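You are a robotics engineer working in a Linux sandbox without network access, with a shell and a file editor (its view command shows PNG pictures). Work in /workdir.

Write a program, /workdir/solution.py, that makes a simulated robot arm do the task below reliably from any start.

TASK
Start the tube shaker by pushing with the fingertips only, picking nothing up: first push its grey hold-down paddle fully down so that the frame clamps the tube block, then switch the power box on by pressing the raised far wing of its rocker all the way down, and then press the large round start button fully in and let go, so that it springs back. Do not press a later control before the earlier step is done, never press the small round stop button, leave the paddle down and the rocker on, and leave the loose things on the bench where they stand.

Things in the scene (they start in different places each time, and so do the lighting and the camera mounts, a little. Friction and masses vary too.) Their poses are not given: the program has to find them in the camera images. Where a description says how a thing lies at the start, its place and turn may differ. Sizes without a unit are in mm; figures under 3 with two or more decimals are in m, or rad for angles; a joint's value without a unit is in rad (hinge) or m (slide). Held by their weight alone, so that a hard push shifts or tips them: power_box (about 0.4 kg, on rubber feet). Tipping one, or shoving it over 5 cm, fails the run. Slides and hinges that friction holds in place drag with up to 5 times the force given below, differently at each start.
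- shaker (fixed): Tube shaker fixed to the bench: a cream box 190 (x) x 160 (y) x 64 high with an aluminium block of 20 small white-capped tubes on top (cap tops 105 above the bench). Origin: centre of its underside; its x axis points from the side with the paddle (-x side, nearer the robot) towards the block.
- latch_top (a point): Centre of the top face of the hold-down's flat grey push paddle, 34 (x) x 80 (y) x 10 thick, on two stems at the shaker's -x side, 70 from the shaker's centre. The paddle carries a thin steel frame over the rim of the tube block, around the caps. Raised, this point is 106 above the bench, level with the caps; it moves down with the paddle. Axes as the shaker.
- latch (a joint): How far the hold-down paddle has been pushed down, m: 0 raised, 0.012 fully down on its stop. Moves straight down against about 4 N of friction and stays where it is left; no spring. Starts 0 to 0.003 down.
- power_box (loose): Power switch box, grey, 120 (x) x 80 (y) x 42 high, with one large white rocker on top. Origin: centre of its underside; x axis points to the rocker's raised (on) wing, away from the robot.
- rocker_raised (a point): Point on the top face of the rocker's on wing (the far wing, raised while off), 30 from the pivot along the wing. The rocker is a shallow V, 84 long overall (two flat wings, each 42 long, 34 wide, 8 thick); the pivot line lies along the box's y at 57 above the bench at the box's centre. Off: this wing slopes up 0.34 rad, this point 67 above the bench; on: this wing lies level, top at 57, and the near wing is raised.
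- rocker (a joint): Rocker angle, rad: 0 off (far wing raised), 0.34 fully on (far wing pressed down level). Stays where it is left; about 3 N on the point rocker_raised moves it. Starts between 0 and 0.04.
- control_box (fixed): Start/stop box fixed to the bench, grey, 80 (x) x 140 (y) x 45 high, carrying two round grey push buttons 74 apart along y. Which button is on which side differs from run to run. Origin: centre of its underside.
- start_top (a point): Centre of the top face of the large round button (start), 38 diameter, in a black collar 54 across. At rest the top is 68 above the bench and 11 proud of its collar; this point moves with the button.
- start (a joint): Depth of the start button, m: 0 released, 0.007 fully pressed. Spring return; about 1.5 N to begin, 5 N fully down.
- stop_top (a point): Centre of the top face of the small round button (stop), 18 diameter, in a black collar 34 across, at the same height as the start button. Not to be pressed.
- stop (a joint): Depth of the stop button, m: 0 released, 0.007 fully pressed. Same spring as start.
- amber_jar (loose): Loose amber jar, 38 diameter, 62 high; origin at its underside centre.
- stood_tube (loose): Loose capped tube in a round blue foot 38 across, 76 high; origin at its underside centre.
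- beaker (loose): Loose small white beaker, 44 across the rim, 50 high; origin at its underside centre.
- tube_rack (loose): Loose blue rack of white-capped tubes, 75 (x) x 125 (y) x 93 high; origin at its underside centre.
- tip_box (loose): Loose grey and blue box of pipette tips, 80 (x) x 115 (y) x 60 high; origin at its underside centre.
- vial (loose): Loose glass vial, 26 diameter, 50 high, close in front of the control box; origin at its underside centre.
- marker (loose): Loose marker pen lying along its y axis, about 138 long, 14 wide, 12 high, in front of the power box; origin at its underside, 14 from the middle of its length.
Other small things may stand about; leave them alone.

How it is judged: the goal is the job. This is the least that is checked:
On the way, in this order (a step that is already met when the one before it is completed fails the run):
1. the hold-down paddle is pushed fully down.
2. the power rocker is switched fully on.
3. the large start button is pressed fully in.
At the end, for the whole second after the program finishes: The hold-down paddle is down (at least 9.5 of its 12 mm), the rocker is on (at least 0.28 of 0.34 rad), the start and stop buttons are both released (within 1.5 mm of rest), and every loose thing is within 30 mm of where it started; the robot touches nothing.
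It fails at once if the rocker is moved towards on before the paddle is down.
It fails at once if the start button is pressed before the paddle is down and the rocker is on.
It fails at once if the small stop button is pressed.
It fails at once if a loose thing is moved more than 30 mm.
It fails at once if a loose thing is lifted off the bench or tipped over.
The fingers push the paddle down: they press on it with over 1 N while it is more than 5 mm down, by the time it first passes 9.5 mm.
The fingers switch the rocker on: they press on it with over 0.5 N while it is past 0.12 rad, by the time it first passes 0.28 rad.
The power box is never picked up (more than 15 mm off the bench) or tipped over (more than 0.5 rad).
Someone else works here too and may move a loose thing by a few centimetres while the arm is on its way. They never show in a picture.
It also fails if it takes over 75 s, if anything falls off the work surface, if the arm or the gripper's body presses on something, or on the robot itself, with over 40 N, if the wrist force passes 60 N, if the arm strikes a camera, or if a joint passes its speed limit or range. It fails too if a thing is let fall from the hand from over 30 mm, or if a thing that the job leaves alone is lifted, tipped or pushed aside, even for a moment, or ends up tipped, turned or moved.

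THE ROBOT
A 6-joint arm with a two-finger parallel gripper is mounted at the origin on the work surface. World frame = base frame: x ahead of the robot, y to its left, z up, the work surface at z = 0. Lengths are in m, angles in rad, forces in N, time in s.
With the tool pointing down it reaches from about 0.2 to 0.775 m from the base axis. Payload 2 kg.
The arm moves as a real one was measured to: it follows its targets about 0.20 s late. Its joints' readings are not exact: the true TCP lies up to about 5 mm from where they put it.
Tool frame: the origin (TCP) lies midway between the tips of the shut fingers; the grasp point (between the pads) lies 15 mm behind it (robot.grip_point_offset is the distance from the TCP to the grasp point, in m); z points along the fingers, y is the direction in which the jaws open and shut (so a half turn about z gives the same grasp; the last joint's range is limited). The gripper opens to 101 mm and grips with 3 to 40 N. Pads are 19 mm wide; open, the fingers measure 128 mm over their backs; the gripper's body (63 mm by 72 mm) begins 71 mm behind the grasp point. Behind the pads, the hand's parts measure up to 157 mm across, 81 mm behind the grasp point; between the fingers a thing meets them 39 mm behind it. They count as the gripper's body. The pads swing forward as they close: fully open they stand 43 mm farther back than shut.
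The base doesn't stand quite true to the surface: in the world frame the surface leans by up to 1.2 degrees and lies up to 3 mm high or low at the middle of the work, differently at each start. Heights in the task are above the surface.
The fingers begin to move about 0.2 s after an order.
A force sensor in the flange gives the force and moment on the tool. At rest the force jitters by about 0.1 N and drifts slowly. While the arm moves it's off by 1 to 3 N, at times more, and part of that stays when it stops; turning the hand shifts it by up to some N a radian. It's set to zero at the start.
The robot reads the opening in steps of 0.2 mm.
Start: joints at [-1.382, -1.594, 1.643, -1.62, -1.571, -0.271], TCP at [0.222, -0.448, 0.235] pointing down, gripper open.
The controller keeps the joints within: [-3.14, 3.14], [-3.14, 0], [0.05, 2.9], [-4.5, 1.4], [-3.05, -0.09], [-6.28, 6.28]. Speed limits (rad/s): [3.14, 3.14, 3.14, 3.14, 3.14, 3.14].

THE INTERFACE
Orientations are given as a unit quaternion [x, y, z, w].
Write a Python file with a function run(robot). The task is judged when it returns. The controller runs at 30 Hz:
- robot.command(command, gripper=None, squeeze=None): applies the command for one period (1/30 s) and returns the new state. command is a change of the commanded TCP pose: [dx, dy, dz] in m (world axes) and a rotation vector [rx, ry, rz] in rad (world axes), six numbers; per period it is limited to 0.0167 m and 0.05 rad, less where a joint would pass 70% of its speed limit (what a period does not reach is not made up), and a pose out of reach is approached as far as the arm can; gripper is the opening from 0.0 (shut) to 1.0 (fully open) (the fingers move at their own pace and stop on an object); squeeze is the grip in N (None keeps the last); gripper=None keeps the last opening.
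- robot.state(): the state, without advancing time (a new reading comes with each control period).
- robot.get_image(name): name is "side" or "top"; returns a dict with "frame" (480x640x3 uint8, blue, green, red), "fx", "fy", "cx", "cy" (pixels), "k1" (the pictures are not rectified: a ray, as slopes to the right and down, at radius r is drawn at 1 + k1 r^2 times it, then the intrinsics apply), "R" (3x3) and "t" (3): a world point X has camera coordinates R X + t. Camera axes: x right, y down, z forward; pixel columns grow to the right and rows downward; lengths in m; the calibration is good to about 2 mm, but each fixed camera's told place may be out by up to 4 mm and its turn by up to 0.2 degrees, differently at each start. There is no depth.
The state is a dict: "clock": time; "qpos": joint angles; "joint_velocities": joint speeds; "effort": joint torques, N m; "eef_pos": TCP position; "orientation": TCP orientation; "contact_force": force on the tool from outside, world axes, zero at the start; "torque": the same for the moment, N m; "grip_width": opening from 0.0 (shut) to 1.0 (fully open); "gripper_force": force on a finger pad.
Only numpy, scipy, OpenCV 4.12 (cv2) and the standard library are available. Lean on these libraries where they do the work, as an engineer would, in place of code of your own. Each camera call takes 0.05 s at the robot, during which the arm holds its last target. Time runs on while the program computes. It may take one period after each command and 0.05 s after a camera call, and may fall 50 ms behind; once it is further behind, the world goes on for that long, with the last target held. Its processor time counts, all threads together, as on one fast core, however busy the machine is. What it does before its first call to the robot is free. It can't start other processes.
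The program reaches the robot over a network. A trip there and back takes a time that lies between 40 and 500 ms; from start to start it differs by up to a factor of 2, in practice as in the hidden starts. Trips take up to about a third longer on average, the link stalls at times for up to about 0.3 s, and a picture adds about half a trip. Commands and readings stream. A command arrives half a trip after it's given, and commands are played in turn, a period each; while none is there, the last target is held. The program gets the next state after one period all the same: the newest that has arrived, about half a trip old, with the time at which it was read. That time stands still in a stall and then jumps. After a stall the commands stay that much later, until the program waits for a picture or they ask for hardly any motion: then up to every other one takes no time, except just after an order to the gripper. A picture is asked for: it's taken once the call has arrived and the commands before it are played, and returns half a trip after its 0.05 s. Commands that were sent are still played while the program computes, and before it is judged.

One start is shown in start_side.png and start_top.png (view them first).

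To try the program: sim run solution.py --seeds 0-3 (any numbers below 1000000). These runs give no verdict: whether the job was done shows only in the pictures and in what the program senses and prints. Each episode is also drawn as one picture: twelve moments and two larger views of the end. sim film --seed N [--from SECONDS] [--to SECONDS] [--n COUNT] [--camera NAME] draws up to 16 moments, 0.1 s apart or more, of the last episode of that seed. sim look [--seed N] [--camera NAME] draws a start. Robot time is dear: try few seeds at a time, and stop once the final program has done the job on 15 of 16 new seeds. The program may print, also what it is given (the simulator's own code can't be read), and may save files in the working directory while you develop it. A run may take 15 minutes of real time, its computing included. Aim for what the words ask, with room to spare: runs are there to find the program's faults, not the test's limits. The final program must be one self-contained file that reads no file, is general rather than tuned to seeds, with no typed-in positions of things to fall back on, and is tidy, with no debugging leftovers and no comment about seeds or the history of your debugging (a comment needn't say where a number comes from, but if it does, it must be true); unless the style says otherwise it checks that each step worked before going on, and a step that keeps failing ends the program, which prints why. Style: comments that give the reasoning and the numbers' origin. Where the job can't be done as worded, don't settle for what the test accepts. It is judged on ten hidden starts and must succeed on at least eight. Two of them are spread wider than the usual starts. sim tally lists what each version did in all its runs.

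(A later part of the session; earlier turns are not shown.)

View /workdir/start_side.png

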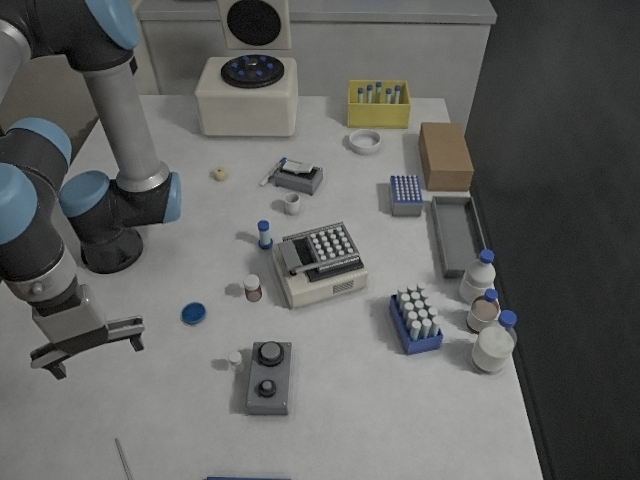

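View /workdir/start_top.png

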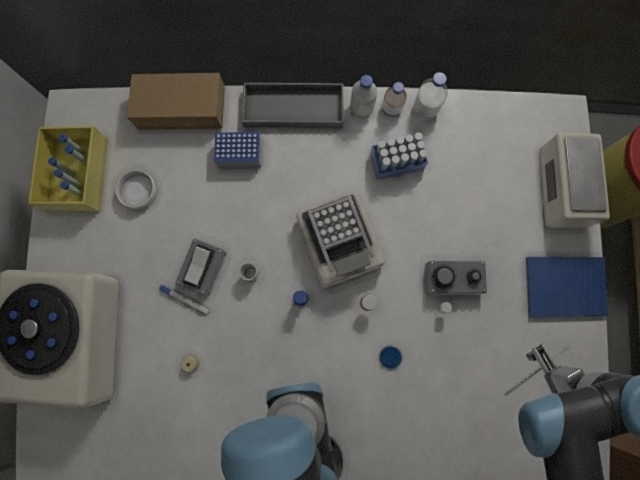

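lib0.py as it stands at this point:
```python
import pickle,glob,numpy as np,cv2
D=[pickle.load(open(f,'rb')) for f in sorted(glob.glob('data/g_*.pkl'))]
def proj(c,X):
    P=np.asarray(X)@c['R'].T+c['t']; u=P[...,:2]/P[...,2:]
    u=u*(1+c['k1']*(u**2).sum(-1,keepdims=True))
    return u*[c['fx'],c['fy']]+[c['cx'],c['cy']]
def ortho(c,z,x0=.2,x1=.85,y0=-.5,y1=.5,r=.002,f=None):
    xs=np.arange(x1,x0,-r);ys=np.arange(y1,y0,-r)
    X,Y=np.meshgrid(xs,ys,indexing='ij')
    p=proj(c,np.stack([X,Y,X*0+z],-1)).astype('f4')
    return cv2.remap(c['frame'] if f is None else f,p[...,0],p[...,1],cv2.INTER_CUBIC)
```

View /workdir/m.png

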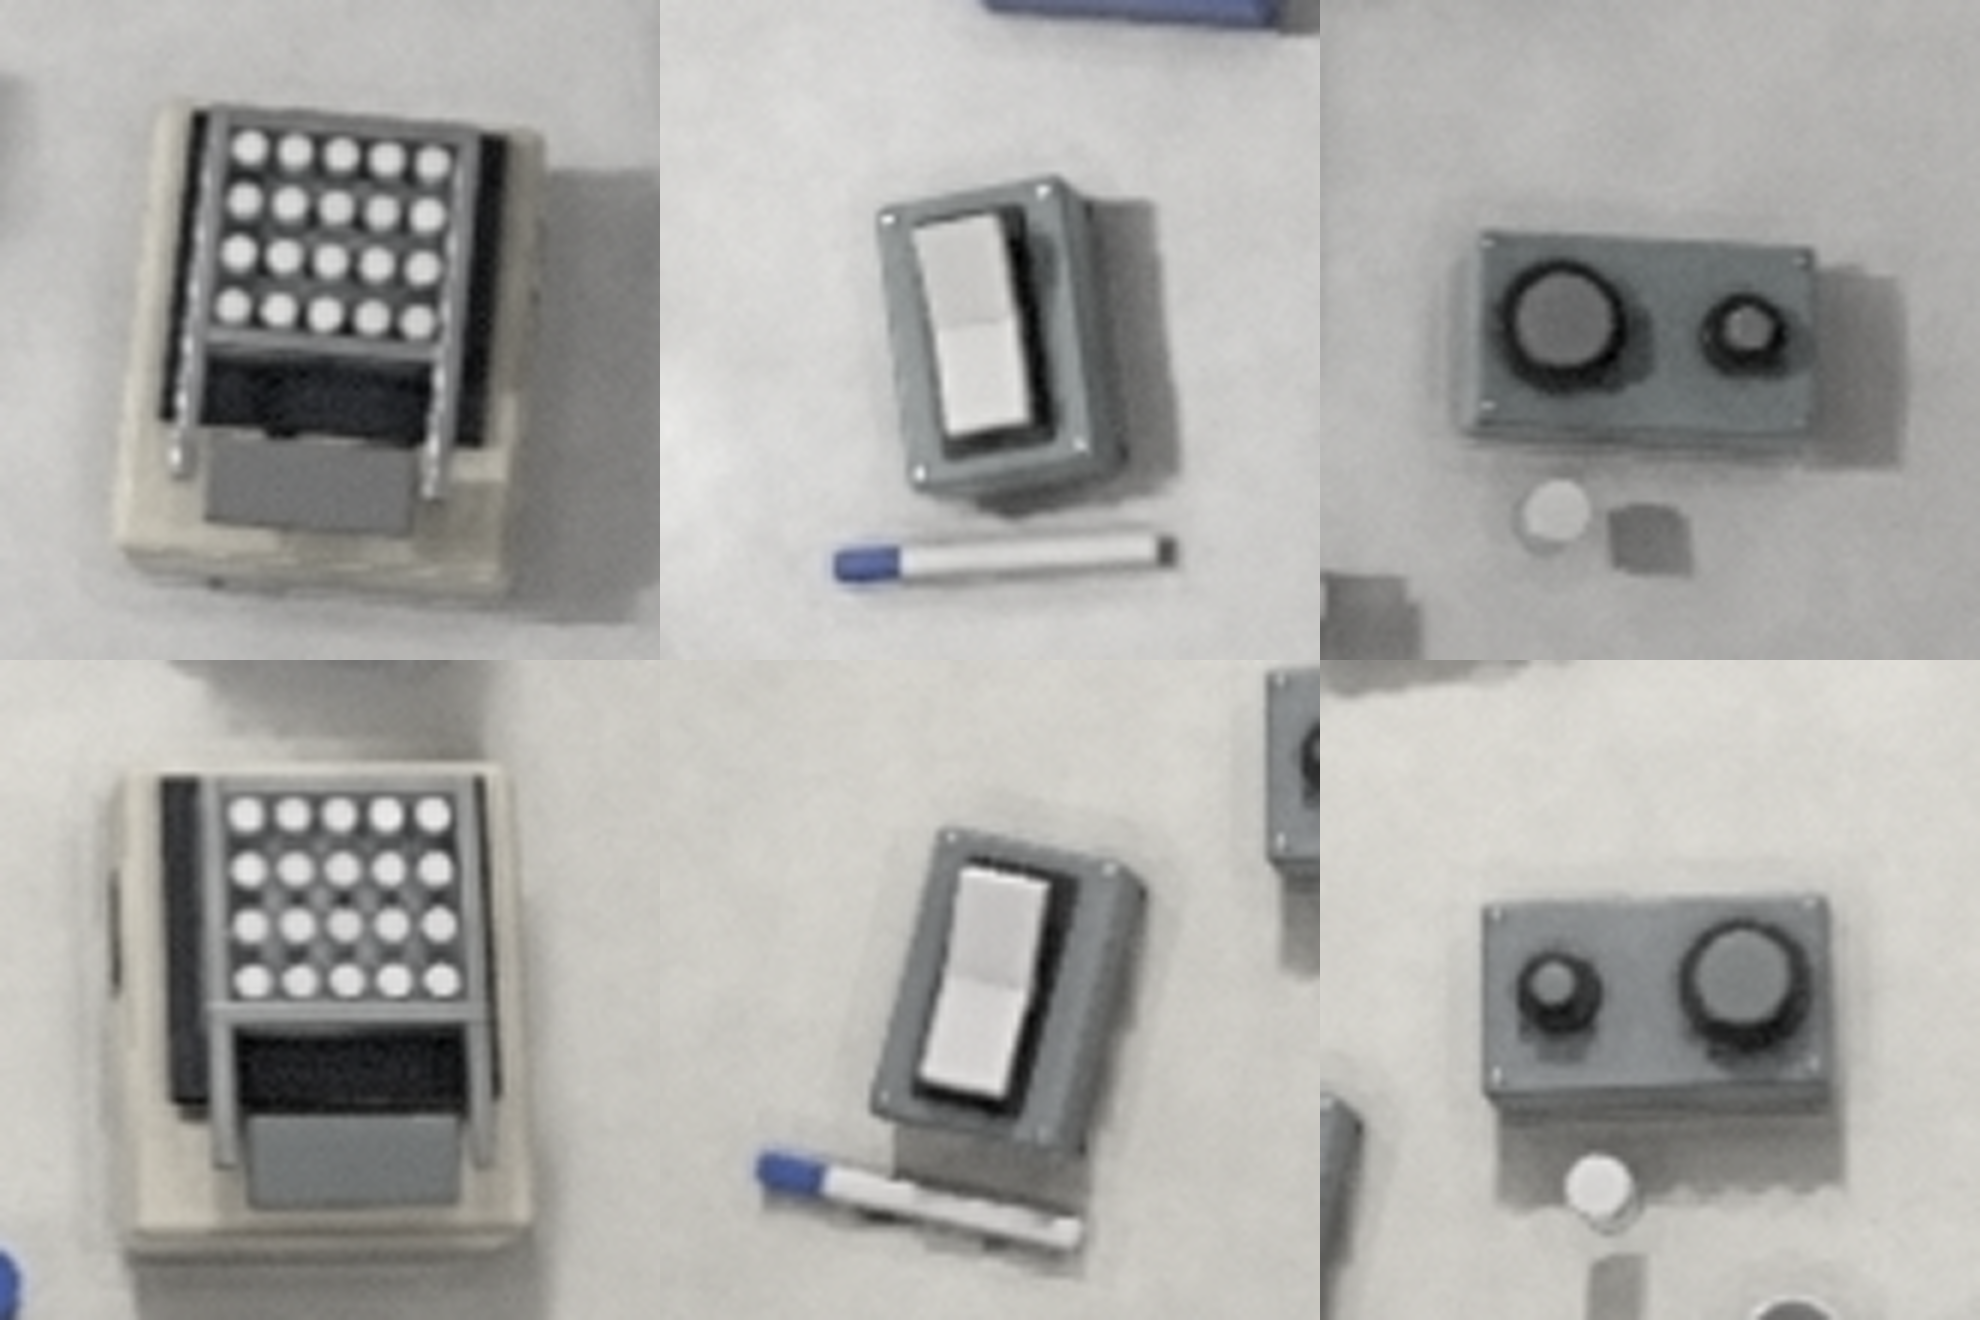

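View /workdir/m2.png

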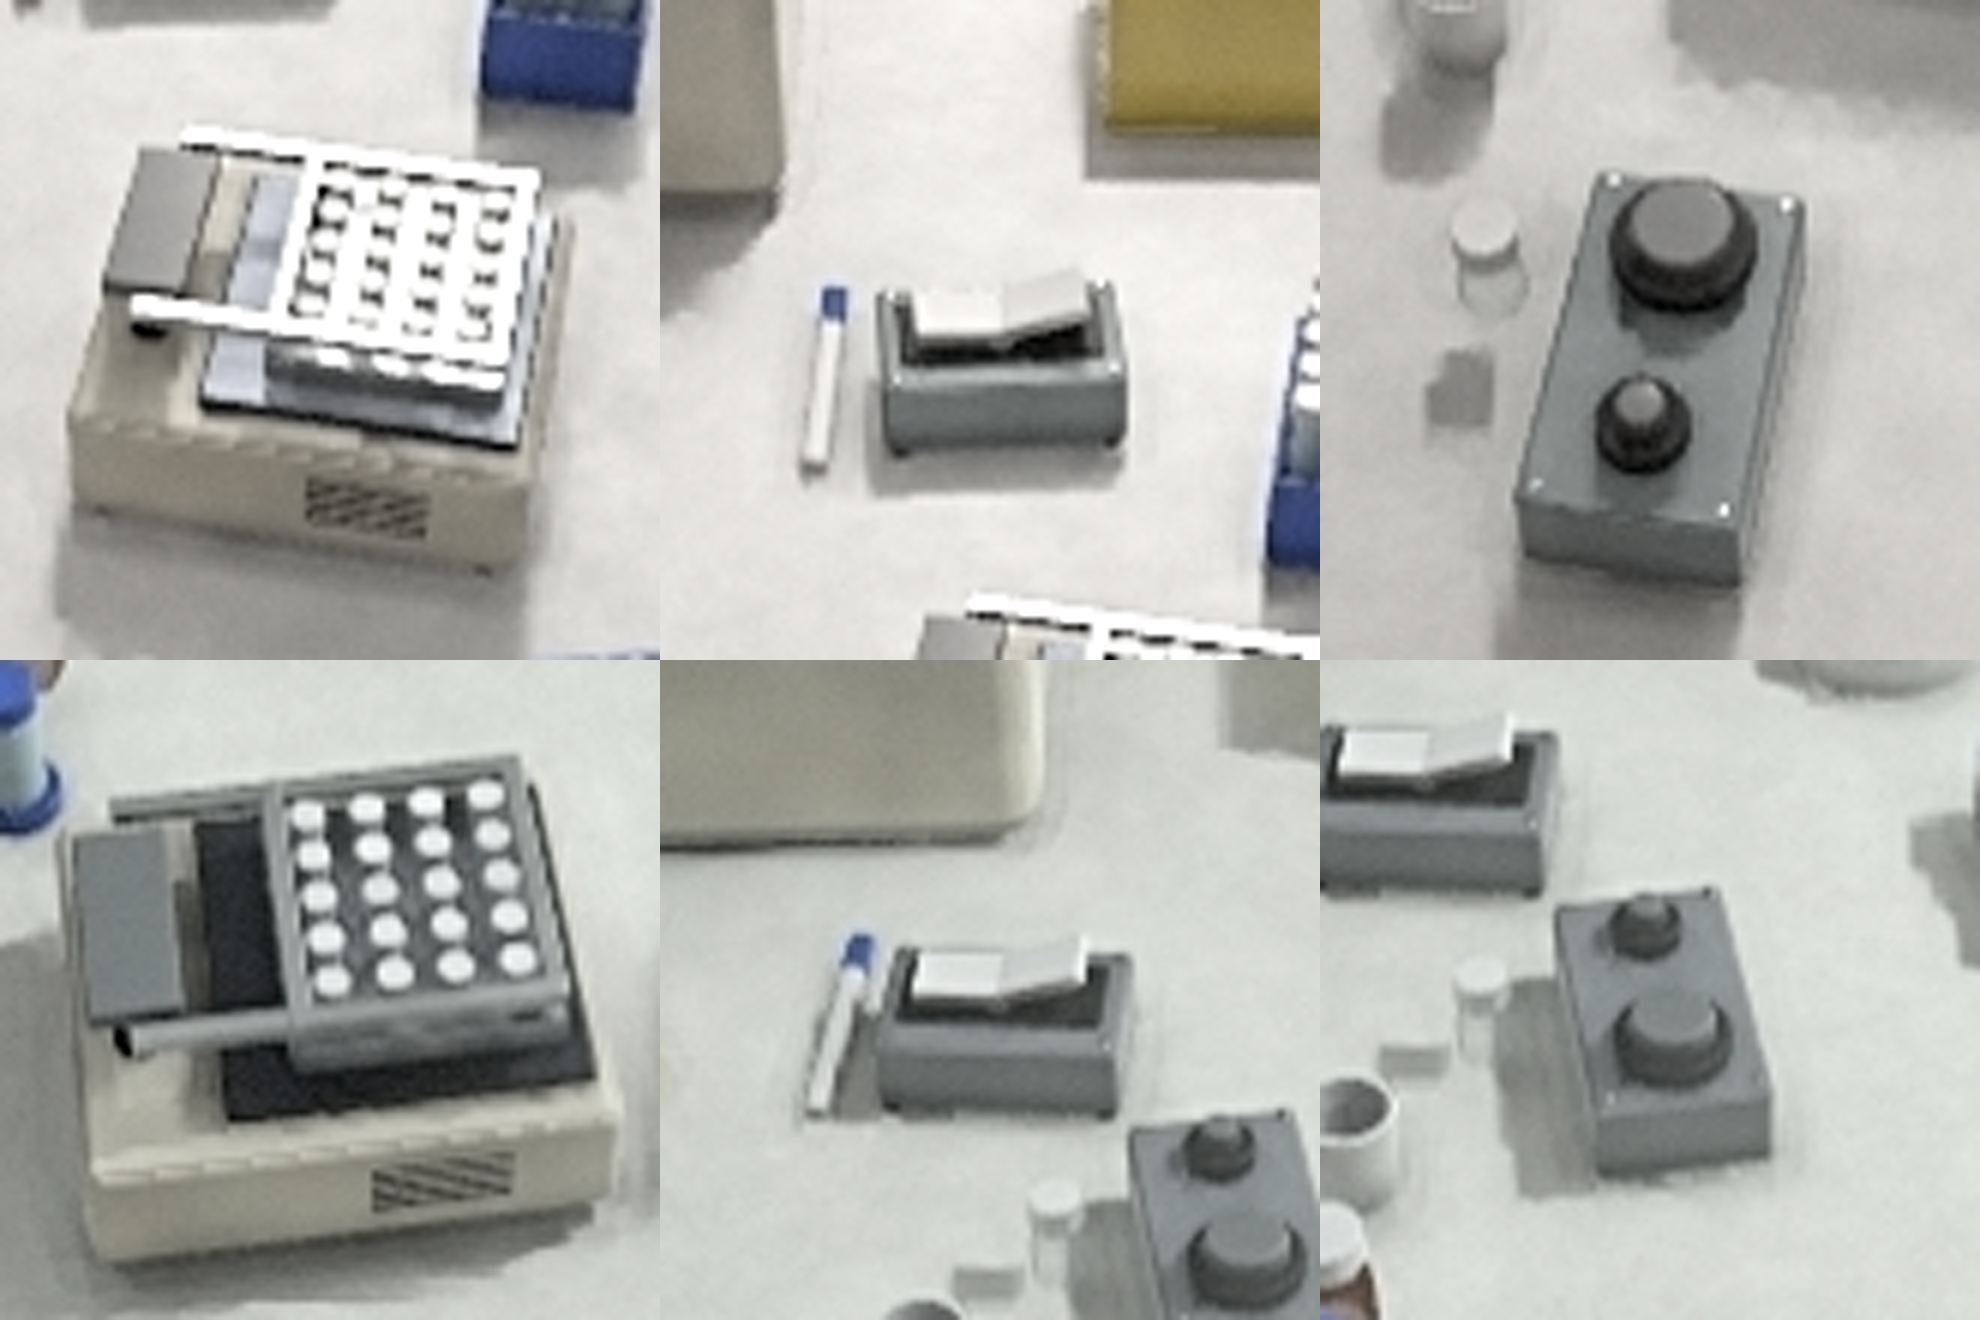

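```bash
cd /workdir; cat > rough.py <<'E'
from lib0 import *
r=.002
def tmpl(ext,shapes):
    x0,x1,y0,y1=ext
    X,Y=np.meshgrid(np.arange(x0,x1,.5),np.arange(y0,y1,.5),indexing='ij'); T=np.zeros(X.shape,'f4')
    for s in shapes:
        if len(s)==5: T[(abs(X-s[0])<s[2]/2)&(abs(Y-s[1])<s[3]/2)]=s[4]
        else: T[np.hypot(X-s[0],Y-s[1])<s[2]/2]=s[3]
    return cv2.GaussianBlur(cv2.resize(T,None,fx=.25,fy=.25,interpolation=cv2.INTER_AREA),(0,0),.7)
M={'sh':(.105,(-90,76,-50,50),[(0,0,190,160,120),(22,0,130,130,30),(-70,0,34,80,80),(28,0,100,110,110),(28,0,84,94,60)]+[(28+21*(i-1.5),18*(j-2),14,170) for i in range(4) for j in range(5)]),
'pw':(.057,(-56,56,-32,32),[(0,0,120,80,90),(0,0,98,48,25),(0,0,82,34,170)]),
'cb':(.062,(-36,36,-66,66),[(0,0,80,140,90),(0,37,54,25),(0,37,38,85),(0,-37,34,25),(0,-37,18,85)])}
def view(c,f,x,y,a,z,ext,r):
    X,Y=np.meshgrid(np.arange(ext[0],ext[1],r)+r/2,np.arange(ext[2],ext[3],r)+r/2,indexing='ij')
    X=X/1e3;Y=Y/1e3
    p=proj(c,np.stack([x+X*np.cos(a)-Y*np.sin(a),y+X*np.sin(a)+Y*np.cos(a),X*0+z],-1)).astype('f4')
    return cv2.remap(f,p[...,0],p[...,1],cv2.INTER_CUBIC)
if __name__=='__main__':
  out={}
  for k,(z,ext,sh) in M.items():
    T=tmpl(ext,sh);out[k]=[]
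    for d in D:
        c=d['top'][0];f=np.mean([cv2.cvtColor(q['frame'],6) for q in d['top']],0).astype('f4')
        best=(-1,)
        for a in np.radians(np.r_[-45:46:3,135:226:3] if k=='cb' else np.r_[-45:46:3]):
            V=view(c,f,.55,0,a,z,(-560,560,-560,560),2)
            S=cv2.matchTemplate(V,T,cv2.TM_CCOEFF_NORMED);i,j=np.unravel_index(S.argmax(),S.shape)
            u,v=(-560+2*i-ext[0])/1e3,(-560+2*j-ext[2])/1e3
            best=max(best,(S.max(),.55+u*np.cos(a)-v*np.sin(a),u*np.sin(a)+v*np.cos(a),a))
        from scipy.optimize import minimize
        o=minimize(lambda p:-np.corrcoef(view(c,f,p[0],p[1],p[2],z,ext,2).ravel(),T.ravel())[0,1],best[1:],method='Nelder-Mead',options=dict(initial_simplex=np.array(best[1:])+np.vstack([np.zeros(3),np.diag([.001,.001,.02])]),xatol=1e-4))
        print(k,np.round([-o.fun,*o.x],3));out[k].append(o.x)
  pickle.dump(out,open('rough.pkl','wb'))
E
python3 rough.py
cat > avg.py <<'E'
from rough import *
out=pickle.load(open('rough.pkl','rb'));ims=[]
for k,z in [('sh',.105),('sh',.068),('pw',.057),('pw',.043),('cb',.068),('cb',.045)]:
    V=np.mean([view(d['top'][0],d['top'][0]['frame'].astype('f4'),*p,z,(-110,110,-110,110),1/3) for d,p in zip(D,out[k])],0)
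    V=np.clip(V*1.5,0,255).astype('u1')
    for t in range(0,661,30):
        cv2.line(V,(t,0),(t,14 if t==330 else 6),(0,0,255));cv2.line(V,(0,t),(14 if t==330 else 6,t),(0,0,255))
    ims.append(V)
cv2.imwrite('m.png',np.vstack([np.hstack(ims[::2]),np.hstack(ims[1::2])]))
E
python3 avg.py
```

View /workdir/m.png

```text
sh [ 0.762  0.504  0.325 -0.061]
sh [ 0.719  0.579 -0.342 -0.031]
sh [ 0.787  0.598  0.014 -0.19 ]
sh [0.639 0.523 0.204 0.255]
sh [ 0.704  0.654 -0.103 -0.253]
sh [ 0.8    0.564 -0.286 -0.017]
sh [ 0.741  0.519 -0.216  0.115]
sh [ 0.781  0.487 -0.398 -0.235]
sh [ 0.772  0.484 -0.294  0.251]
sh [0.753 0.506 0.089 0.177]
sh [ 0.684  0.685 -0.112 -0.244]
sh [ 0.755  0.483 -0.323 -0.457]
sh [ 0.58   0.583 -0.363 -0.396]
sh [ 0.747  0.459 -0.304 -0.123]
sh [0.767 0.534 0.199 0.032]
sh [ 0.601  0.605 -0.078 -0.295]
sh [ 0.674  0.539 -0.319 -0.007]
sh [-0.011  1.245  0.061 -0.72 ]
sh [   nan  1.251  0.055 -0.733]
sh [ 0.766  0.601  0.252 -0.508]
pw [ 0.911  0.541 -0.246  0.419]
pw [0.84  0.498 0.24  0.151]
pw [0.78  0.549 0.33  0.111]
pw [ 0.881  0.557 -0.298  0.204]
pw [0.887 0.421 0.272 0.184]
pw [ 0.865  0.688  0.054 -0.314]
pw [ 0.85   0.418  0.299 -0.051]
pw [0.901 0.636 0.081 0.153]
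pw [ 0.866  0.576  0.211 -0.046]
pw [ 0.918  0.42  -0.206  0.102]
pw [ 0.849  0.454 -0.398 -0.394]
pw [  nan 1.24  0.006 0.785]
pw [0.911 0.479 0.236 0.06 ]
pw [ 0.838  0.496  0.265 -0.164]
pw [   nan  1.254 -0.097  0.681]
pw [ 0.889  0.395 -0.263  0.157]
pw [0.924 0.405 0.177 0.462]
pw [ 0.928  0.494 -0.301  0.077]
pw [ 0.899  0.507 -0.262  0.293]
pw [ 0.92   0.4   -0.214  0.335]
cb [-0.012 -0.08  -0.289  2.827]
cb [ 0.894  0.637 -0.072 -0.046]
cb [ 0.862  0.49  -0.262 -0.161]
cb [   nan -0.082 -0.34   2.88 ]
cb [   nan -0.052 -0.377  2.932]
cb [ 0.758  0.503  0.258 -0.053]
cb [-0.012 -0.022 -0.405  2.985]
cb [0.861 0.614 0.231 3.193]
cb [ 0.839  0.643  0.006 -0.183]
cb [-0.012 -0.078 -0.045  2.521]
cb [   nan -0.065 -0.236  2.827]
cb [ 0.862  0.696 -0.131 -0.357]
cb [   nan -0.072 -0.309  2.827]
cb [ 0.879  0.568 -0.013  0.2  ]
cb [-0.012 -0.085 -0.267  2.827]
cb [   nan -0.076 -0.291  2.827]
cb [   nan -0.021 -0.421  3.037]
cb [ 0.814  0.434  0.232 -0.087]
cb [   nan -0.114 -0.171  2.618]
cb [ 0.854  0.655 -0.051  2.863]
numpy/lib/_function_base_impl.py:3065: RuntimeWarning: invalid value encountered in divide
  c /= stddev[:, None]
numpy/lib/_function_base_impl.py:3066: RuntimeWarning: invalid value encountered in divide
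  c /= stddev[None, :]
```

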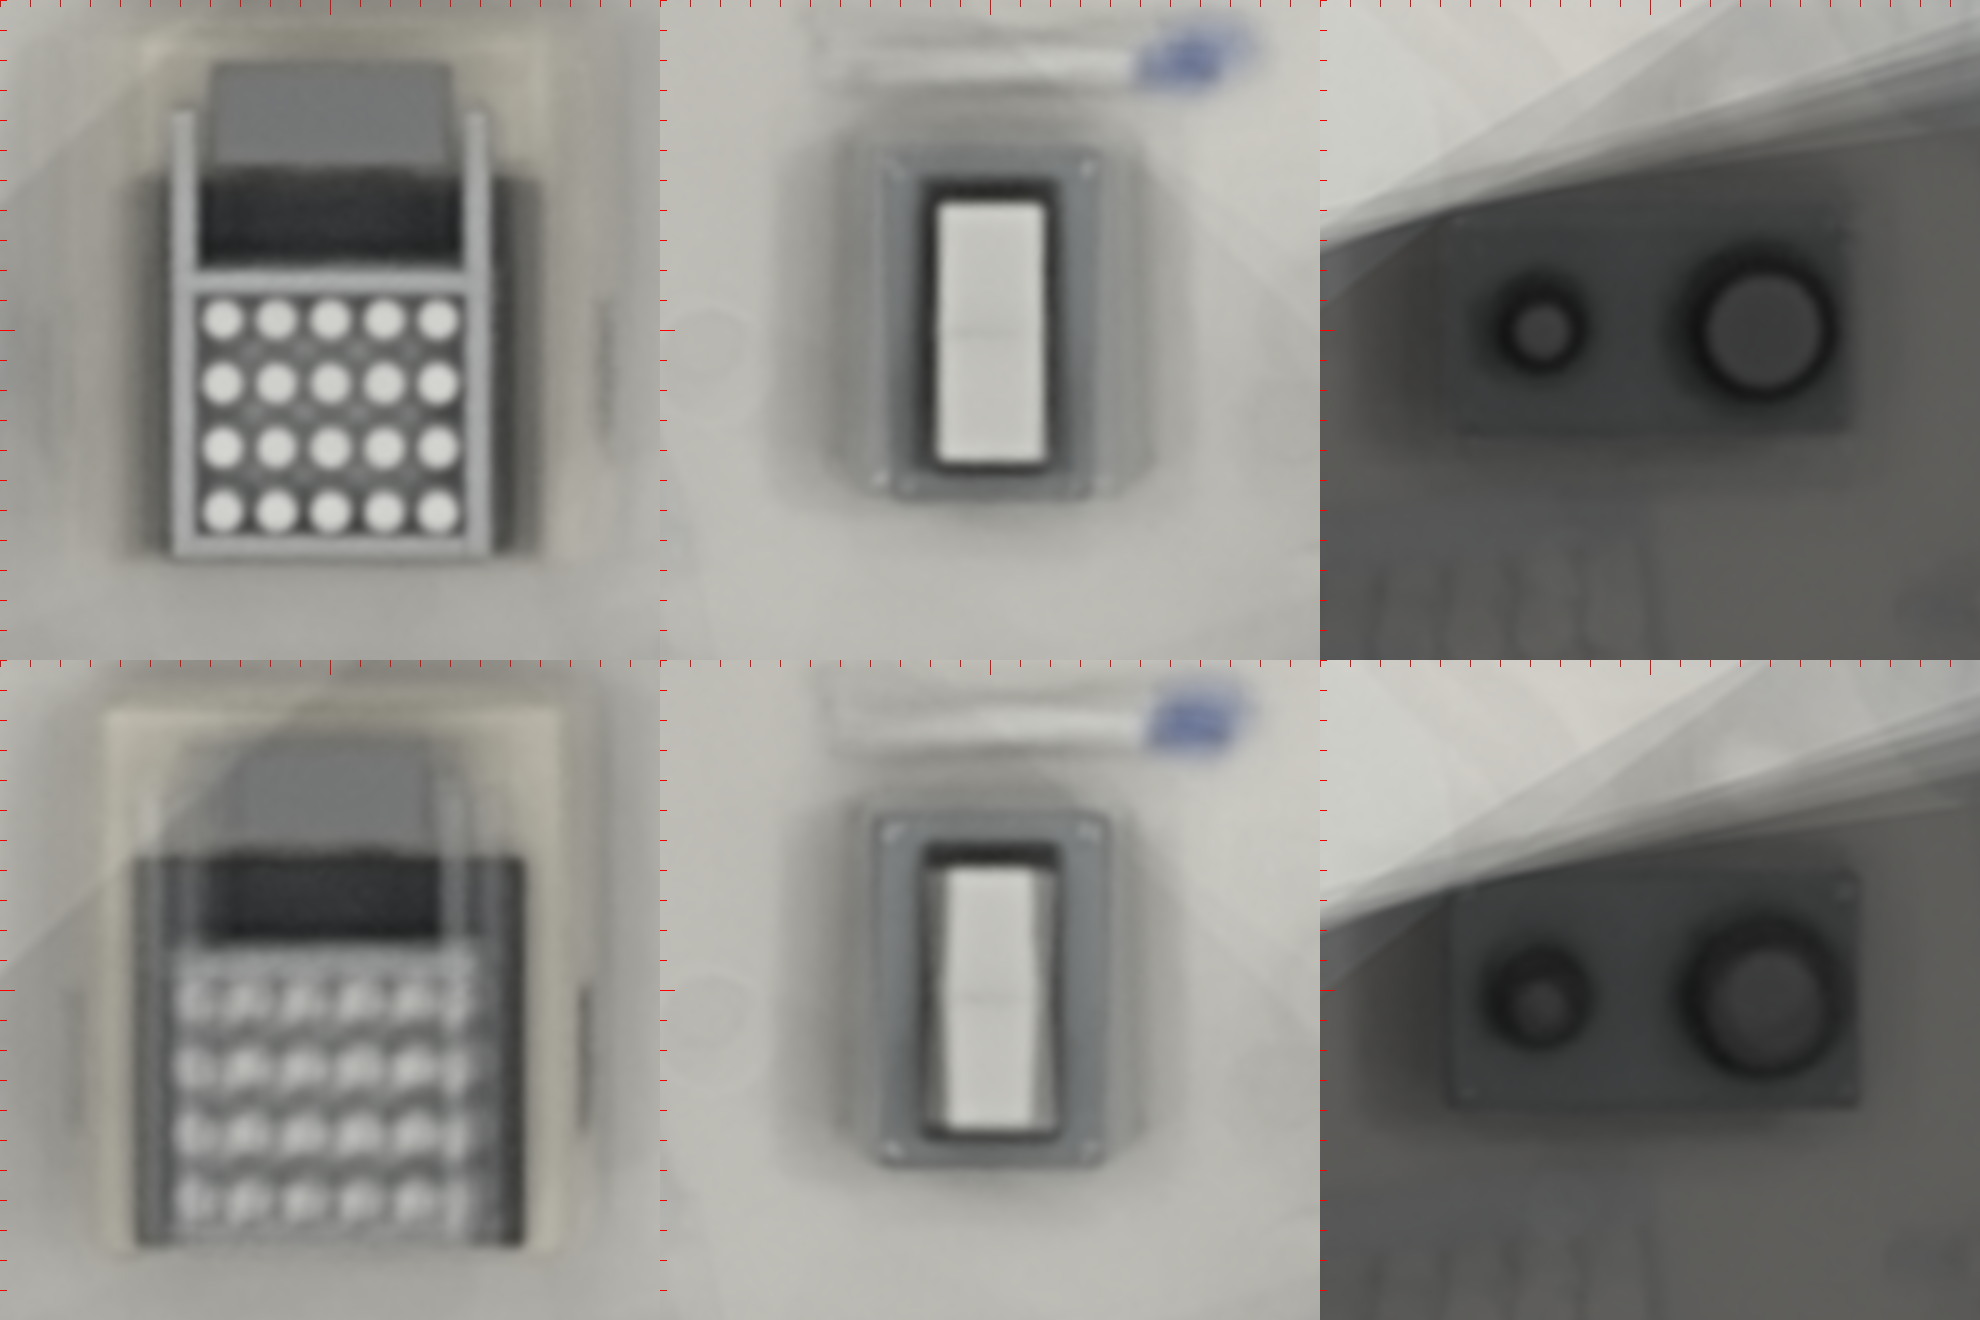

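```bash
cd /workdir; cat > vis.py <<'E'
"""Start the tube shaker: push the paddle down, the rocker on, the start button in.

The three devices are found by fitting drawn models to the two cameras' pictures.
Each control is then pushed straight down with the shut fingertips until the force
shows its end stop.
"""
from collections import namedtuple

import cv2
import numpy as np
from scipy.optimize import least_squares
from scipy.spatial.transform import Rotation

cv2.setNumThreads(1)  # the time of all threads is counted, so more gain nothing

MM = 1e-3


class Failure(Exception):
    """A step that cannot be done or cannot be confirmed."""


# ---------------------------------------------------------------------------
# Models. Sizes in mm are the task's; those it does not give (cap pitch, frame,
# black plate, bezel) and the grey levels were read off the top camera's pictures.
# A model is a list of (grey level, corners of a convex patch), painted in order.
# Patches of one grey level are taken to be lit alike.
# ---------------------------------------------------------------------------

BENCH_GREY = 135
ROCKER_ON = 0.34
Model = namedtuple("Model", "name patches height window symmetric min_score")


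def rectangle(x, y, length, width):
    return np.array([[-1, -1], [1, -1], [1, 1], [-1, 1]]) * [length / 2, width / 2] + [x, y]


def circle(x, y, diameter):
    angle = np.linspace(0, 2 * np.pi, 20, endpoint=False)
    return np.c_[np.cos(angle), np.sin(angle)] * diameter / 2 + [x, y]


def face(outline, z):
    return np.c_[outline, np.full(len(outline), z)] * MM


def prism(outline, bottom, top, side_grey, top_grey):
    lid = face(outline, top)
    return [(side_grey, np.vstack([face(outline, bottom), lid])), (top_grey, lid)]


def shaker_model():
    patches = prism(rectangle(0, 0, 188, 158), 3, 63, 105, 120)
    patches += prism(rectangle(23, 0, 130, 130), 64, 68, 30, 30)
    patches += prism(rectangle(30, 0, 92, 100), 68, 94, 70, 60)
    for bar in ((-14.5, 0, 8, 98), (74.5, 0, 8, 98), (4, -49, 149, 8), (4, 49, 149, 8)):
        patches += prism(rectangle(*bar), 97, 101, 110, 110)
    patches += [(150, face(circle(30 + 21.3 * (i - 1.5), 18 * (j - 2), 13), 105))
                for i in range(4) for j in range(5)]
    patches += prism(rectangle(-70, 0, 34, 80), 95, 105, 65, 80)
    return Model("shaker", patches, 105 * MM, (-90, 78, -54, 54), False, 0.5)


def power_box_model(rocker_angle):
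    patches = prism(rectangle(0, 0, 118, 78), 4, 42, 70, 80)
    patches += prism(rectangle(0, 0, 98, 46), 42, 44, 25, 25)
    wings = []
    for sign, slope in ((-1, rocker_angle), (1, ROCKER_ON - rocker_angle)):
        turn = Rotation.from_euler("y", -sign * slope)
        wings.append([(grey, turn.apply(corners) + [0, 0, 57 * MM]) for grey, corners
                      in prism(rectangle(sign * 21, 0, 42, 34), -8, 0, 115, 150 + sign)])
    patches += [wing[0] for wing in wings] + [wing[1] for wing in wings]
    return Model("power box", patches, 57 * MM, (-56, 56, -34, 34), False, 0.6)


def control_box_model():
    """The start button is on the model's +y side; a half turn gives the other layout."""
    patches = prism(rectangle(0, 0, 80, 140), 0, 45, 65, 80)
    for y, collar, button in ((37, 54, 38), (-37, 34, 18)):
        patches += prism(circle(0, y, collar), 45, 57, 25, 28)
        patches += prism(circle(0, y, button), 57, 68, 45, 85)
    return Model("control box", patches, 62 * MM, (-36, 36, -66, 66), True, 0.6)


SHAKER = shaker_model()
POWER_BOX_OFF = power_box_model(0.0)
POWER_BOX_ON = power_box_model(ROCKER_ON)
CONTROL_BOX = control_box_model()


# ---------------------------------------------------------------------------
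# Vision. A pose is (x, y, yaw) on the plane z = 0.
# ---------------------------------------------------------------------------

SUPERSAMPLE = 4
PLAN_STEP = 2.5 * MM  # about one pixel of the top camera on the bench
PLAN_X, PLAN_Y = (0.22, 0.88), (-0.60, 0.60)  # the arm's reach plus half a device
Fit = namedtuple("Fit", "pose score")


def place(points, pose):
    """Model coordinates to world coordinates."""
    c, s = np.cos(pose[2]), np.sin(pose[2])
    return np.asarray(points) @ [[c, s, 0], [-s, c, 0], [0, 0, 1]] + [pose[0], pose[1], 0]


class View:
    """One picture with its calibration."""

    def __init__(self, shot):
        self.grey = cv2.cvtColor(shot["frame"], cv2.COLOR_BGR2GRAY).astype(np.float32)
        self.R, self.t, self.k1 = np.array(shot["R"]), np.array(shot["t"]), shot["k1"]
        self.focal = np.array([shot["fx"], shot["fy"]])
        self.centre = np.array([shot["cx"], shot["cy"]])
        self.eye = -self.R.T @ self.t

    def project(self, points):
        seen = points @ self.R.T + self.t
        slopes = seen[..., :2] / seen[..., 2:]
        radius2 = np.sum(slopes ** 2, axis=-1, keepdims=True)
        return slopes * (1 + self.k1 * radius2) * self.focal + self.centre

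    def plan(self, xs, ys, height):
        """The picture as a map of a level plane: rows along x, columns along y."""
        grid = np.stack(np.meshgrid(xs, ys, [height], indexing="ij"), axis=-1)[:, :, 0]
        return cv2.remap(self.grey, self.project(grid).astype(np.float32), None,
                         cv2.INTER_LINEAR, borderValue=BENCH_GREY)


def paint(model, to_pixels, shape):
    """Supersampled picture of the model's grey levels, 0 where there is no model."""
    canvas = np.zeros((shape[0] * SUPERSAMPLE, shape[1] * SUPERSAMPLE), np.uint8)
    corners = [points for _, points in model.patches]
    pixels = (to_pixels(np.vstack(corners)) + 0.5) * SUPERSAMPLE - 0.5
    pixels = np.round(pixels * 16).astype(np.int32)  # 4 fractional bits
    parts = np.split(pixels, np.cumsum([len(points) for points in corners])[:-1])
    for (grey, _), part in zip(model.patches, parts):
        cv2.fillConvexPoly(canvas, cv2.convexHull(part), grey, shift=4)
    return canvas


def develop(canvas):
    """Bring a supersampled picture down to the camera's size and softness."""
    small = cv2.resize(canvas.astype(np.float32), None, fx=1 / SUPERSAMPLE,
                       fy=1 / SUPERSAMPLE, interpolation=cv2.INTER_AREA)
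    return cv2.GaussianBlur(small, (3, 3), 0.6)


def correlate(picture, template):
    """Normalised correlation, zero where the picture is too flat for it to mean anything."""
    score = cv2.matchTemplate(picture, template, cv2.TM_CCOEFF_NORMED)
    box = dict(ksize=template.shape[::-1], anchor=(0, 0))
    variance = cv2.blur(picture ** 2, **box) - cv2.blur(picture, **box) ** 2
    return score * (variance[:score.shape[0], :score.shape[1]] > 5.0 ** 2)


def search_bench(view, model):
    """Rough poses anywhere on the bench, best first, from a plan of the top picture."""
    x0, x1, y0, y1 = np.array(model.window) * MM
    shape = round((x1 - x0) / PLAN_STEP), round((y1 - y0) / PLAN_STEP)
    template = develop(paint(model, lambda p: (p[:, 1::-1] - [y0, x0]) / PLAN_STEP, shape))
    plan = view.plan(np.arange(*PLAN_X, PLAN_STEP), np.arange(*PLAN_Y, PLAN_STEP), model.height)
    # The devices face away from the robot, so half a circle holds every yaw.
    found = []
    for yaw in np.radians(np.arange(-85, 90, 5)):
        c, s = np.cos(yaw), np.sin(yaw)
        turn = np.array([[c, s], [-s, c]])  # (column, row) of the turned plan to the plan's
        size = np.abs(turn.T) @ plan.shape[::-1]
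        shift = np.array(plan.shape[::-1]) / 2 - turn @ size / 2
        turned = cv2.warpAffine(plan, np.c_[turn, shift], tuple(size.astype(int)),
                                flags=cv2.INTER_LINEAR | cv2.WARP_INVERSE_MAP,
                                borderValue=BENCH_GREY)
        for flip in (False, True) if model.symmetric else (False,):
            score = correlate(turned, cv2.flip(template, -1) if flip else template)
            _, best, _, corner = cv2.minMaxLoc(score)
            origin = -np.array([y0, x0]) / PLAN_STEP
            if flip:
                origin = np.array(shape[::-1]) - 1 - origin
            column, row = turn @ (corner + origin) + shift
            found.append(Fit(np.array([PLAN_X[0] + row * PLAN_STEP, PLAN_Y[0] + column * PLAN_STEP,
                                       yaw + np.pi * flip]), best))
    distinct = []
    for fit in sorted(found, key=lambda fit: -fit.score):
        if all(np.any(np.abs(fit.pose - other) > [15 * MM, 15 * MM, 0.3]) for other in distinct):
            distinct.append(fit.pose)
    return distinct


def crop_around(view, model, pose, margin):
    """The part of the picture that holds the model, and its top left corner."""
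    pixels = view.project(place(np.vstack([points for _, points in model.patches]), pose))
    low = np.maximum(pixels.min(axis=0) - margin, 0).astype(int)
    high = np.maximum(pixels.max(axis=0) + margin + 1, 0).astype(int)
    return view.grey[low[1]:high[1], low[0]:high[0]], low


def search_near(view, model, pose, reach, yaws):
    """The best rough pose within about `reach` of a guess, in either camera."""
    centre = [0, 0, model.height]
    anchor = view.project(place(centre, pose))
    per_metre = np.array([view.project(place(centre, pose + step)) - anchor
                          for step in ([MM, 0, 0], [0, MM, 0])]).T / MM
    found = []
    for yaw in yaws:
        turned = pose + [0, 0, yaw]
        patch, low = crop_around(view, model, turned, 2)
        area, area_low = crop_around(view, model, turned, 2 + reach * np.abs(per_metre).max())
        canvas = paint(model, lambda p: view.project(place(p, turned)) - low, patch.shape)
        mask = np.float32(develop(canvas > 0) > 0.5)
        template = develop(np.where(canvas > 0, canvas, BENCH_GREY))
        score = cv2.matchTemplate(area, template, cv2.TM_CCOEFF_NORMED, mask=mask)
        _, best, _, corner = cv2.minMaxLoc(np.nan_to_num(score, posinf=0, neginf=0))
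        shift = np.linalg.solve(per_metre, area_low + corner - low)
        found.append(Fit(turned + [*shift, 0], best))
    return max(found, key=lambda fit: fit.score).pose


def refine(view, model, pose):
    """Fit the pose to a fraction of a pixel. The score is the model's correlation.

    Each surface's brightness is measured in the picture before the pose is solved for,
    which makes the fit indifferent to the lighting; the Cauchy loss discounts shadows,
    glints and things in front.
    """
    picture, low = crop_around(view, model, pose, 6)
    unit = np.array([MM, MM, 0.02])  # each moves the outline by about half a pixel

    def canvas_at(at):
        return paint(model, lambda p: view.project(place(p, at)) - low, picture.shape)

    for _ in range(2):
        canvas = canvas_at(pose)
        mask = develop(canvas > 0) > 0.05
        labels = canvas[SUPERSAMPLE // 2::SUPERSAMPLE, SUPERSAMPLE // 2::SUPERSAMPLE]
        greys = np.arange(256, dtype=np.float32)
        for label in np.unique(labels):
            greys[label] = np.median(picture[labels == label])

        def residual(step):
            return (develop(cv2.LUT(canvas_at(pose + step * unit), greys)) - picture)[mask]

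        def jacobian(step):
            return np.transpose([residual(step + d) - residual(step - d) for d in np.eye(3) / 2])

        result = least_squares(residual, np.zeros(3), jacobian, loss="cauchy", f_scale=15,
                               max_nfev=6, xtol=0.02)
        pose = pose + result.x * unit
    canvas = canvas_at(pose)
    inside = develop(canvas > 0) > 0.95
    return Fit(pose, np.corrcoef(develop(canvas)[inside], picture[inside])[0, 1])
E
cat > tv.py <<'E'
from vis import *
from lib0 import D
import time,pickle
R={}
for m in (SHAKER,POWER_BOX_OFF,CONTROL_BOX):
  for i,d in enumerate(D):
    t0=time.process_time()
    top,side=View(d['top'][0]),View(d['side'][0])
    c=search_bench(top,m);t1=time.process_time()
    f=sorted([refine(top,m,p) for p in c[:3]],key=lambda f:-f.score);t2=time.process_time()
    s=refine(side,m,search_near(side,m,f[0].pose,.03,[0]));t3=time.process_time()
    f2=refine(View(d['top'][1]),m,f[0].pose+[.002,-.002,.03])
    print(m.name,i,np.round(f[0].pose,3),np.round([q.score for q in f],2),'side',np.round((s.pose-f[0].pose)*[1e3,1e3,57.3],1),round(s.score,2),'rep',np.round((f2.pose-f[0].pose)*[1e3,1e3,57.3],1),np.round([t1-t0,t2-t1,t3-t2],2))
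    R[m.name,i]=(f[0],s)
pickle.dump(R,open('fits.pkl','wb'))
E
OPENBLAS_NUM_THREADS=1 python3 tv.py
```

```text
shaker 0 [ 0.503  0.326 -0.067] [ 0.85  0.36 -0.08] side [  4.1 -10.5  -0.4] 0.77 rep [ 0.  -0.1  0. ] [0.15 0.07 0.02]
shaker 1 [ 0.578 -0.343 -0.022] [ 0.85 -0.02 -0.08] side [-4.2 -2.5 -0.2] 0.67 rep [-0.1 -0.  -0.1] [0.15 0.08 0.02]
shaker 2 [ 0.597  0.014 -0.194] [ 0.89  0.4  -0.17] side [ 3.6 -7.2  0.3] 0.01 rep [ 0.  -0.1  0.1] [0.15 0.07 0.03]
shaker 3 [0.521 0.204 0.25 ] [ 0.82  0.36 -0.07] side [ 0.5 -4.7 -1. ] 0.76 rep [0.2 0.  0. ] [0.15 0.07 0.02]
shaker 4 [ 0.653 -0.103 -0.25 ] [ 0.94  0.22 -0.11] side [ 1.7  1.4 -0.1] 0.83 rep [ 0.5 -0.1  0. ] [0.16 0.08 0.03]
shaker 5 [ 0.563 -0.287 -0.011] [ 0.86  0.21 -0.16] side [ 2.8 -6.4  0.9] 0.56 rep [-0.  -0.1 -0. ] [0.15 0.08 0.03]
shaker 6 [ 0.518 -0.216  0.116] [ 0.87  0.25 -0.06] side [-0.6 -0.   0.1] 0.81 rep [ 0.1 -0.1  0.1] [0.15 0.08 0.02]
shaker 7 [ 0.486 -0.398 -0.238] [0.87 0.26 0.19] side [ 1.2  5.  -0.4] 0.84 rep [-0.  -0.1 -0.1] [0.15 0.08 0.02]
shaker 8 [ 0.482 -0.295  0.257] [ 0.84 -0.14 -0.15] side [-8.1  2.4 -0.9] 0.41 rep [-0.1 -0.5 -0.2] [0.15 0.09 0.03]
shaker 9 [0.505 0.09  0.176] [ 0.89  0.06 -0.13] side [-1.9 -5.3 -0. ] 0.75 rep [ 0.   0.  -0.1] [0.15 0.08 0.02]
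shaker 10 [ 0.684 -0.111 -0.25 ] [ 0.92  0.31 -0.15] side [6.  0.2 0.1] 0.84 rep [ 0.2 -0.  -0. ] [0.16 0.09 0.02]
shaker 11 [ 0.481 -0.323 -0.451] [ 0.85  0.28 -0.08] side [-0.7  5.7 -0.6] 0.73 rep [-0.1 -0.1  0. ] [0.15 0.08 0.03]
shaker 12 [ 0.582 -0.364 -0.377] [ 0.65  0.38 -0.14] side [-4.4  6.6 -0. ] 0.83 rep [ 0.1 -0.  -0. ] [0.15 0.07 0.03]
shaker 13 [ 0.457 -0.305 -0.12 ] [ 0.84  0.02 -0.06] side [-5.9  2.7 -0.5] 0.39 rep [-0.  0.  0.] [0.15 0.07 0.02]
shaker 14 [0.532 0.2   0.029] [ 0.83  0.2  -0.18] side [ 0.1 -6.3  0.7] 0.75 rep [ 0.  0. -0.] [0.15 0.09 0.02]
shaker 15 [ 0.604 -0.078 -0.291] [ 0.75  0.48 -0.18] side [-1.  -5.7  0.6] 0.84 rep [-0.  0.  0.] [0.15 0.08 0.02]
shaker 16 [ 0.537 -0.32   0.007] [ 0.77  0.39 -0.11] side [ 1.3  4.6 -0.3] 0.84 rep [-0.   0.   0.1] [0.16 0.08 0.03]
shaker 17 [ 0.554 -0.107 -0.23 ] [ 0.85  0.03 -0.13] side [ 3.3 -6.4  0.6] 0.57 rep [ 0.  -0.1  0.1] [0.15 0.09 0.03]
shaker 18 [ 0.661  0.022 -0.084] [0.9  0.18 0.06] side [-0.2  9.2  0.2] 0.85 rep [ 0.1 -0.   0. ] [0.15 0.09 0.02]
shaker 19 [ 0.6    0.254 -0.512] [ 0.84  0.39 -0.19] side [-1.   2.6  0.8] 0.72 rep [-0.   0.1  0.1] [0.15 0.08 0.02]
power box 0 [ 0.541 -0.246  0.464] [0.93 0.93 0.93] side [  3.5 -10.6  -1.1] 0.92 rep [-0.  -0.6  0.2] [0.14 0.04 0.01]
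power box 1 [0.498 0.24  0.117] [0.96 0.96 0.54] side [-6.6  3.8  1.1] 0.9 rep [ 0.  -0.1 -0.1] [0.13 0.04 0.01]
power box 2 [0.55  0.33  0.072] [0.92 0.33 0.08] side [-3.5  4.   0.5] 0.87 rep [-0.1 -0.  -0. ] [0.13 0.04 0.01]
power box 3 [ 0.558 -0.297  0.237] [0.94 0.94 0.47] side [ 0.3 -2.2 -0.1] 0.9 rep [-0.2 -0.3  0.3] [0.13 0.03 0.01]
power box 4 [0.422 0.273 0.151] [0.95 0.95 0.55] side [-1.8  3.   1.1] 0.91 rep [ 0.1 -0.   0.1] [0.13 0.03 0.01]
power box 5 [ 0.688  0.055 -0.339] [0.97 0.97 0.59] side [ 0.7  1.7 -0.6] 0.95 rep [-0. -0. -0.] [0.14 0.03 0.01]
power box 6 [ 0.418  0.299 -0.094] [0.96 0.95 0.28] side [-3.9  6.1  0.1] 0.86 rep [ 0.  -0.1 -0.1] [0.12 0.04 0.01]
power box 7 [0.637 0.081 0.148] [0.97 0.97 0.39] side [ 3.5  3.8 -2.4] 0.94 rep [ 0.1  0.1 -0. ] [0.13 0.03 0.01]
power box 8 [ 0.576  0.211 -0.08 ] [0.95 0.95 0.52] side [-8.9 -2.  -0.2] 0.9 rep [0.1 0.3 0.3] [0.13 0.03 0.01]
power box 9 [ 0.421 -0.205  0.125] [0.96 0.95 0.94] side [-1.2 -3.2 -1. ] 0.94 rep [-0.1 -0.1  0. ] [0.13 0.04 0.01]
power box 10 [ 0.456 -0.399 -0.362] [0.88 0.32 0.27] side [ 4.6 -0.6 -0. ] 0.87 rep [ 0.5 -0.2 -0.1] [0.13 0.03 0.01]
power box 11 [0.449 0.265 0.372] [0.98 0.98 0.51] side [-4.2 12.6 -1.5] 0.91 rep [ 0.1 -0.  -0.1] [0.13 0.03 0.01]
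power box 12 [0.479 0.236 0.037] [0.93 0.92 0.49] side [-6.9 -0.4  0.4] 0.89 rep [ 0.  -0.2  0.1] [0.13 0.04 0.01]
power box 13 [ 0.496  0.265 -0.206] [0.91 0.5  0.47] side [-7.2  2.1 -0.9] 0.86 rep [-0.1  0.1  0. ] [0.13 0.04 0.01]
power box 14 [ 0.404 -0.407  0.151] [0.93 0.63 0.61] side [ 1.3 -4.3 -0.6] 0.92 rep [ 0.1 -0.2  0. ] [0.13 0.03 0.01]
power box 15 [ 0.395 -0.262  0.189] [0.94 0.4  0.35] side [ 0.5 -7.3 -0.6] 0.94 rep [ 0. -0. -0.] [0.13 0.03 0.01]
power box 16 [0.405 0.178 0.442] [0.97 0.96 0.55] side [0.5 0.7 0.5] 0.91 rep [ 0.1 -0.1 -0. ] [0.13 0.03 0.01]
power box 17 [ 0.494 -0.301  0.109] [0.92 0.92 0.52] side [ 4.1 -8.5 -0.1] 0.87 rep [ 0.  -0.1  0.3] [0.13 0.04 0.01]
power box 18 [ 0.508 -0.261  0.327] [0.93 0.93 0.18] side [-0.3  3.3  0.2] 0.91 rep [ 0.3 -0.2 -0. ] [0.14 0.04 0.01]
power box 19 [ 0.4   -0.213  0.357] [0.96 0.59 0.4 ] side [-0.4 -7.7  0.2] 0.95 rep [ 0.   0.1 -0. ] [0.13 0.03 0.01]
control box 0 [0.548 0.037 2.836] [0.81 0.59 0.44] side [  4.8 -12.8  -0. ] 0.82 rep [ 1.1 -0.5 -0.2] [0.25 0.04 0.01]
control box 1 [ 0.638 -0.072 -0.037] [0.85 0.81 0.52] side [-3.9 -0.9 -0.1] 0.84 rep [ 0.2 -0.1  0. ] [0.25 0.04 0.01]
control box 2 [ 0.49  -0.262 -0.166] [0.79 0.55 0.33] side [ 1.3 -3.3  1.2] 0.8 rep [-0.  -0.5  0. ] [0.25 0.04 0.01]
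control box 3 [ 0.701 -0.083  3.359] [0.85 0.43 0.36] side [ 0.1  1.3 -0.9] 0.74 rep [ 0.4 -0.4  0. ] [0.25 0.04 0.01]
control box 4 [ 0.529 -0.4   -0.01 ] [0.81 0.8  0.64] side [2.7 0.2 0.5] 0.86 rep [ 0.1 -0.2 -0. ] [0.25 0.04 0.01]
control box 5 [ 0.504  0.259 -0.049] [0.85 0.83 0.49] side [-1.1  5.6  0.7] 0.8 rep [ 0.2 -0.   0.2] [0.26 0.04 0.01]
control box 6 [0.526 0.135 3.302] [0.82 0.5  0.49] side [-1.1  4.6 -0.7] 0.85 rep [ 0.3  0.1 -0.2] [0.26 0.04 0.01]
control box 7 [0.615 0.231 3.176] [0.76 0.55 0.5 ] side [4.3 4.4 0. ] 0.86 rep [ 0.5  0.  -0.2] [0.26 0.05 0.01]
control box 8 [ 0.644  0.006 -0.173] [0.84 0.78 0.38] side [-6.6 -2.6 -0.3] 0.81 rep [ 0.2 -0.1 -0. ] [0.25 0.04 0.01]
control box 9 [ 0.427  0.342 -0.143] [0.86 0.61 0.51] side [-1.3 -4.6  0.7] 0.85 rep [-0.1 -0.2 -0. ] [0.25 0.04 0.01]
control box 10 [0.555 0.218 3.189] [0.85 0.54 0.49] side [ 6.4  0.4 -0. ] 0.89 rep [ 0.2  0.1 -0.2] [0.25 0.05 0.01]
control box 11 [ 0.697 -0.131 -0.374] [0.78 0.78 0.46] side [1.  3.4 1.9] 0.81 rep [ 1.8 -0.9  2. ] [0.26 0.04 0.01]
control box 12 [ 0.707 -0.073 -0.175] [0.85 0.77 0.43] side [-4.7  3.1  1.1] 0.86 rep [ 0.3 -0.1 -0.1] [0.25 0.04 0.01]
control box 13 [ 0.568 -0.014  0.202] [0.87 0.72 0.38] side [-5.1  1.9 -1. ] 0.69 rep [0.  0.1 0.1] [0.26 0.04 0.01]
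control box 14 [ 0.607 -0.134 -0.454] [0.82 0.48 0.47] side [ 1.4 -5.6  0.2] 0.84 rep [ 0.6 -0.3  0.3] [0.25 0.04 0.02]
control box 15 [0.477 0.173 0.189] [0.83 0.52 0.49] side [ 0.  -4.9 -0.2] 0.85 rep [ 0.  -0.3  0.1] [0.25 0.04 0.01]
control box 16 [ 0.671 -0.034  3.35 ] [0.9  0.66 0.48] side [2.  2.2 0.7] 0.89 rep [0.3 0.1 0. ] [0.25 0.04 0.01]
control box 17 [ 0.435  0.234 -0.1  ] [0.86 0.85 0.51] side [ 2.9 -1.7  1.4] 0.82 rep [ 0.9 -0.6  1.1] [0.26 0.04 0.01]
control box 18 [0.541 0.293 0.302] [0.82 0.77 0.56] side [-0.   9.4  0.3] 0.78 rep [ 0.1 -0.1  0.7] [0.26 0.04 0.01]
control box 19 [ 0.656 -0.05   2.864] [0.87 0.62 0.43] side [ 0.8 -4.4 -0.1] 0.87 rep [ 0.  -0.  -0.2] [0.26 0.04 0.01]
```

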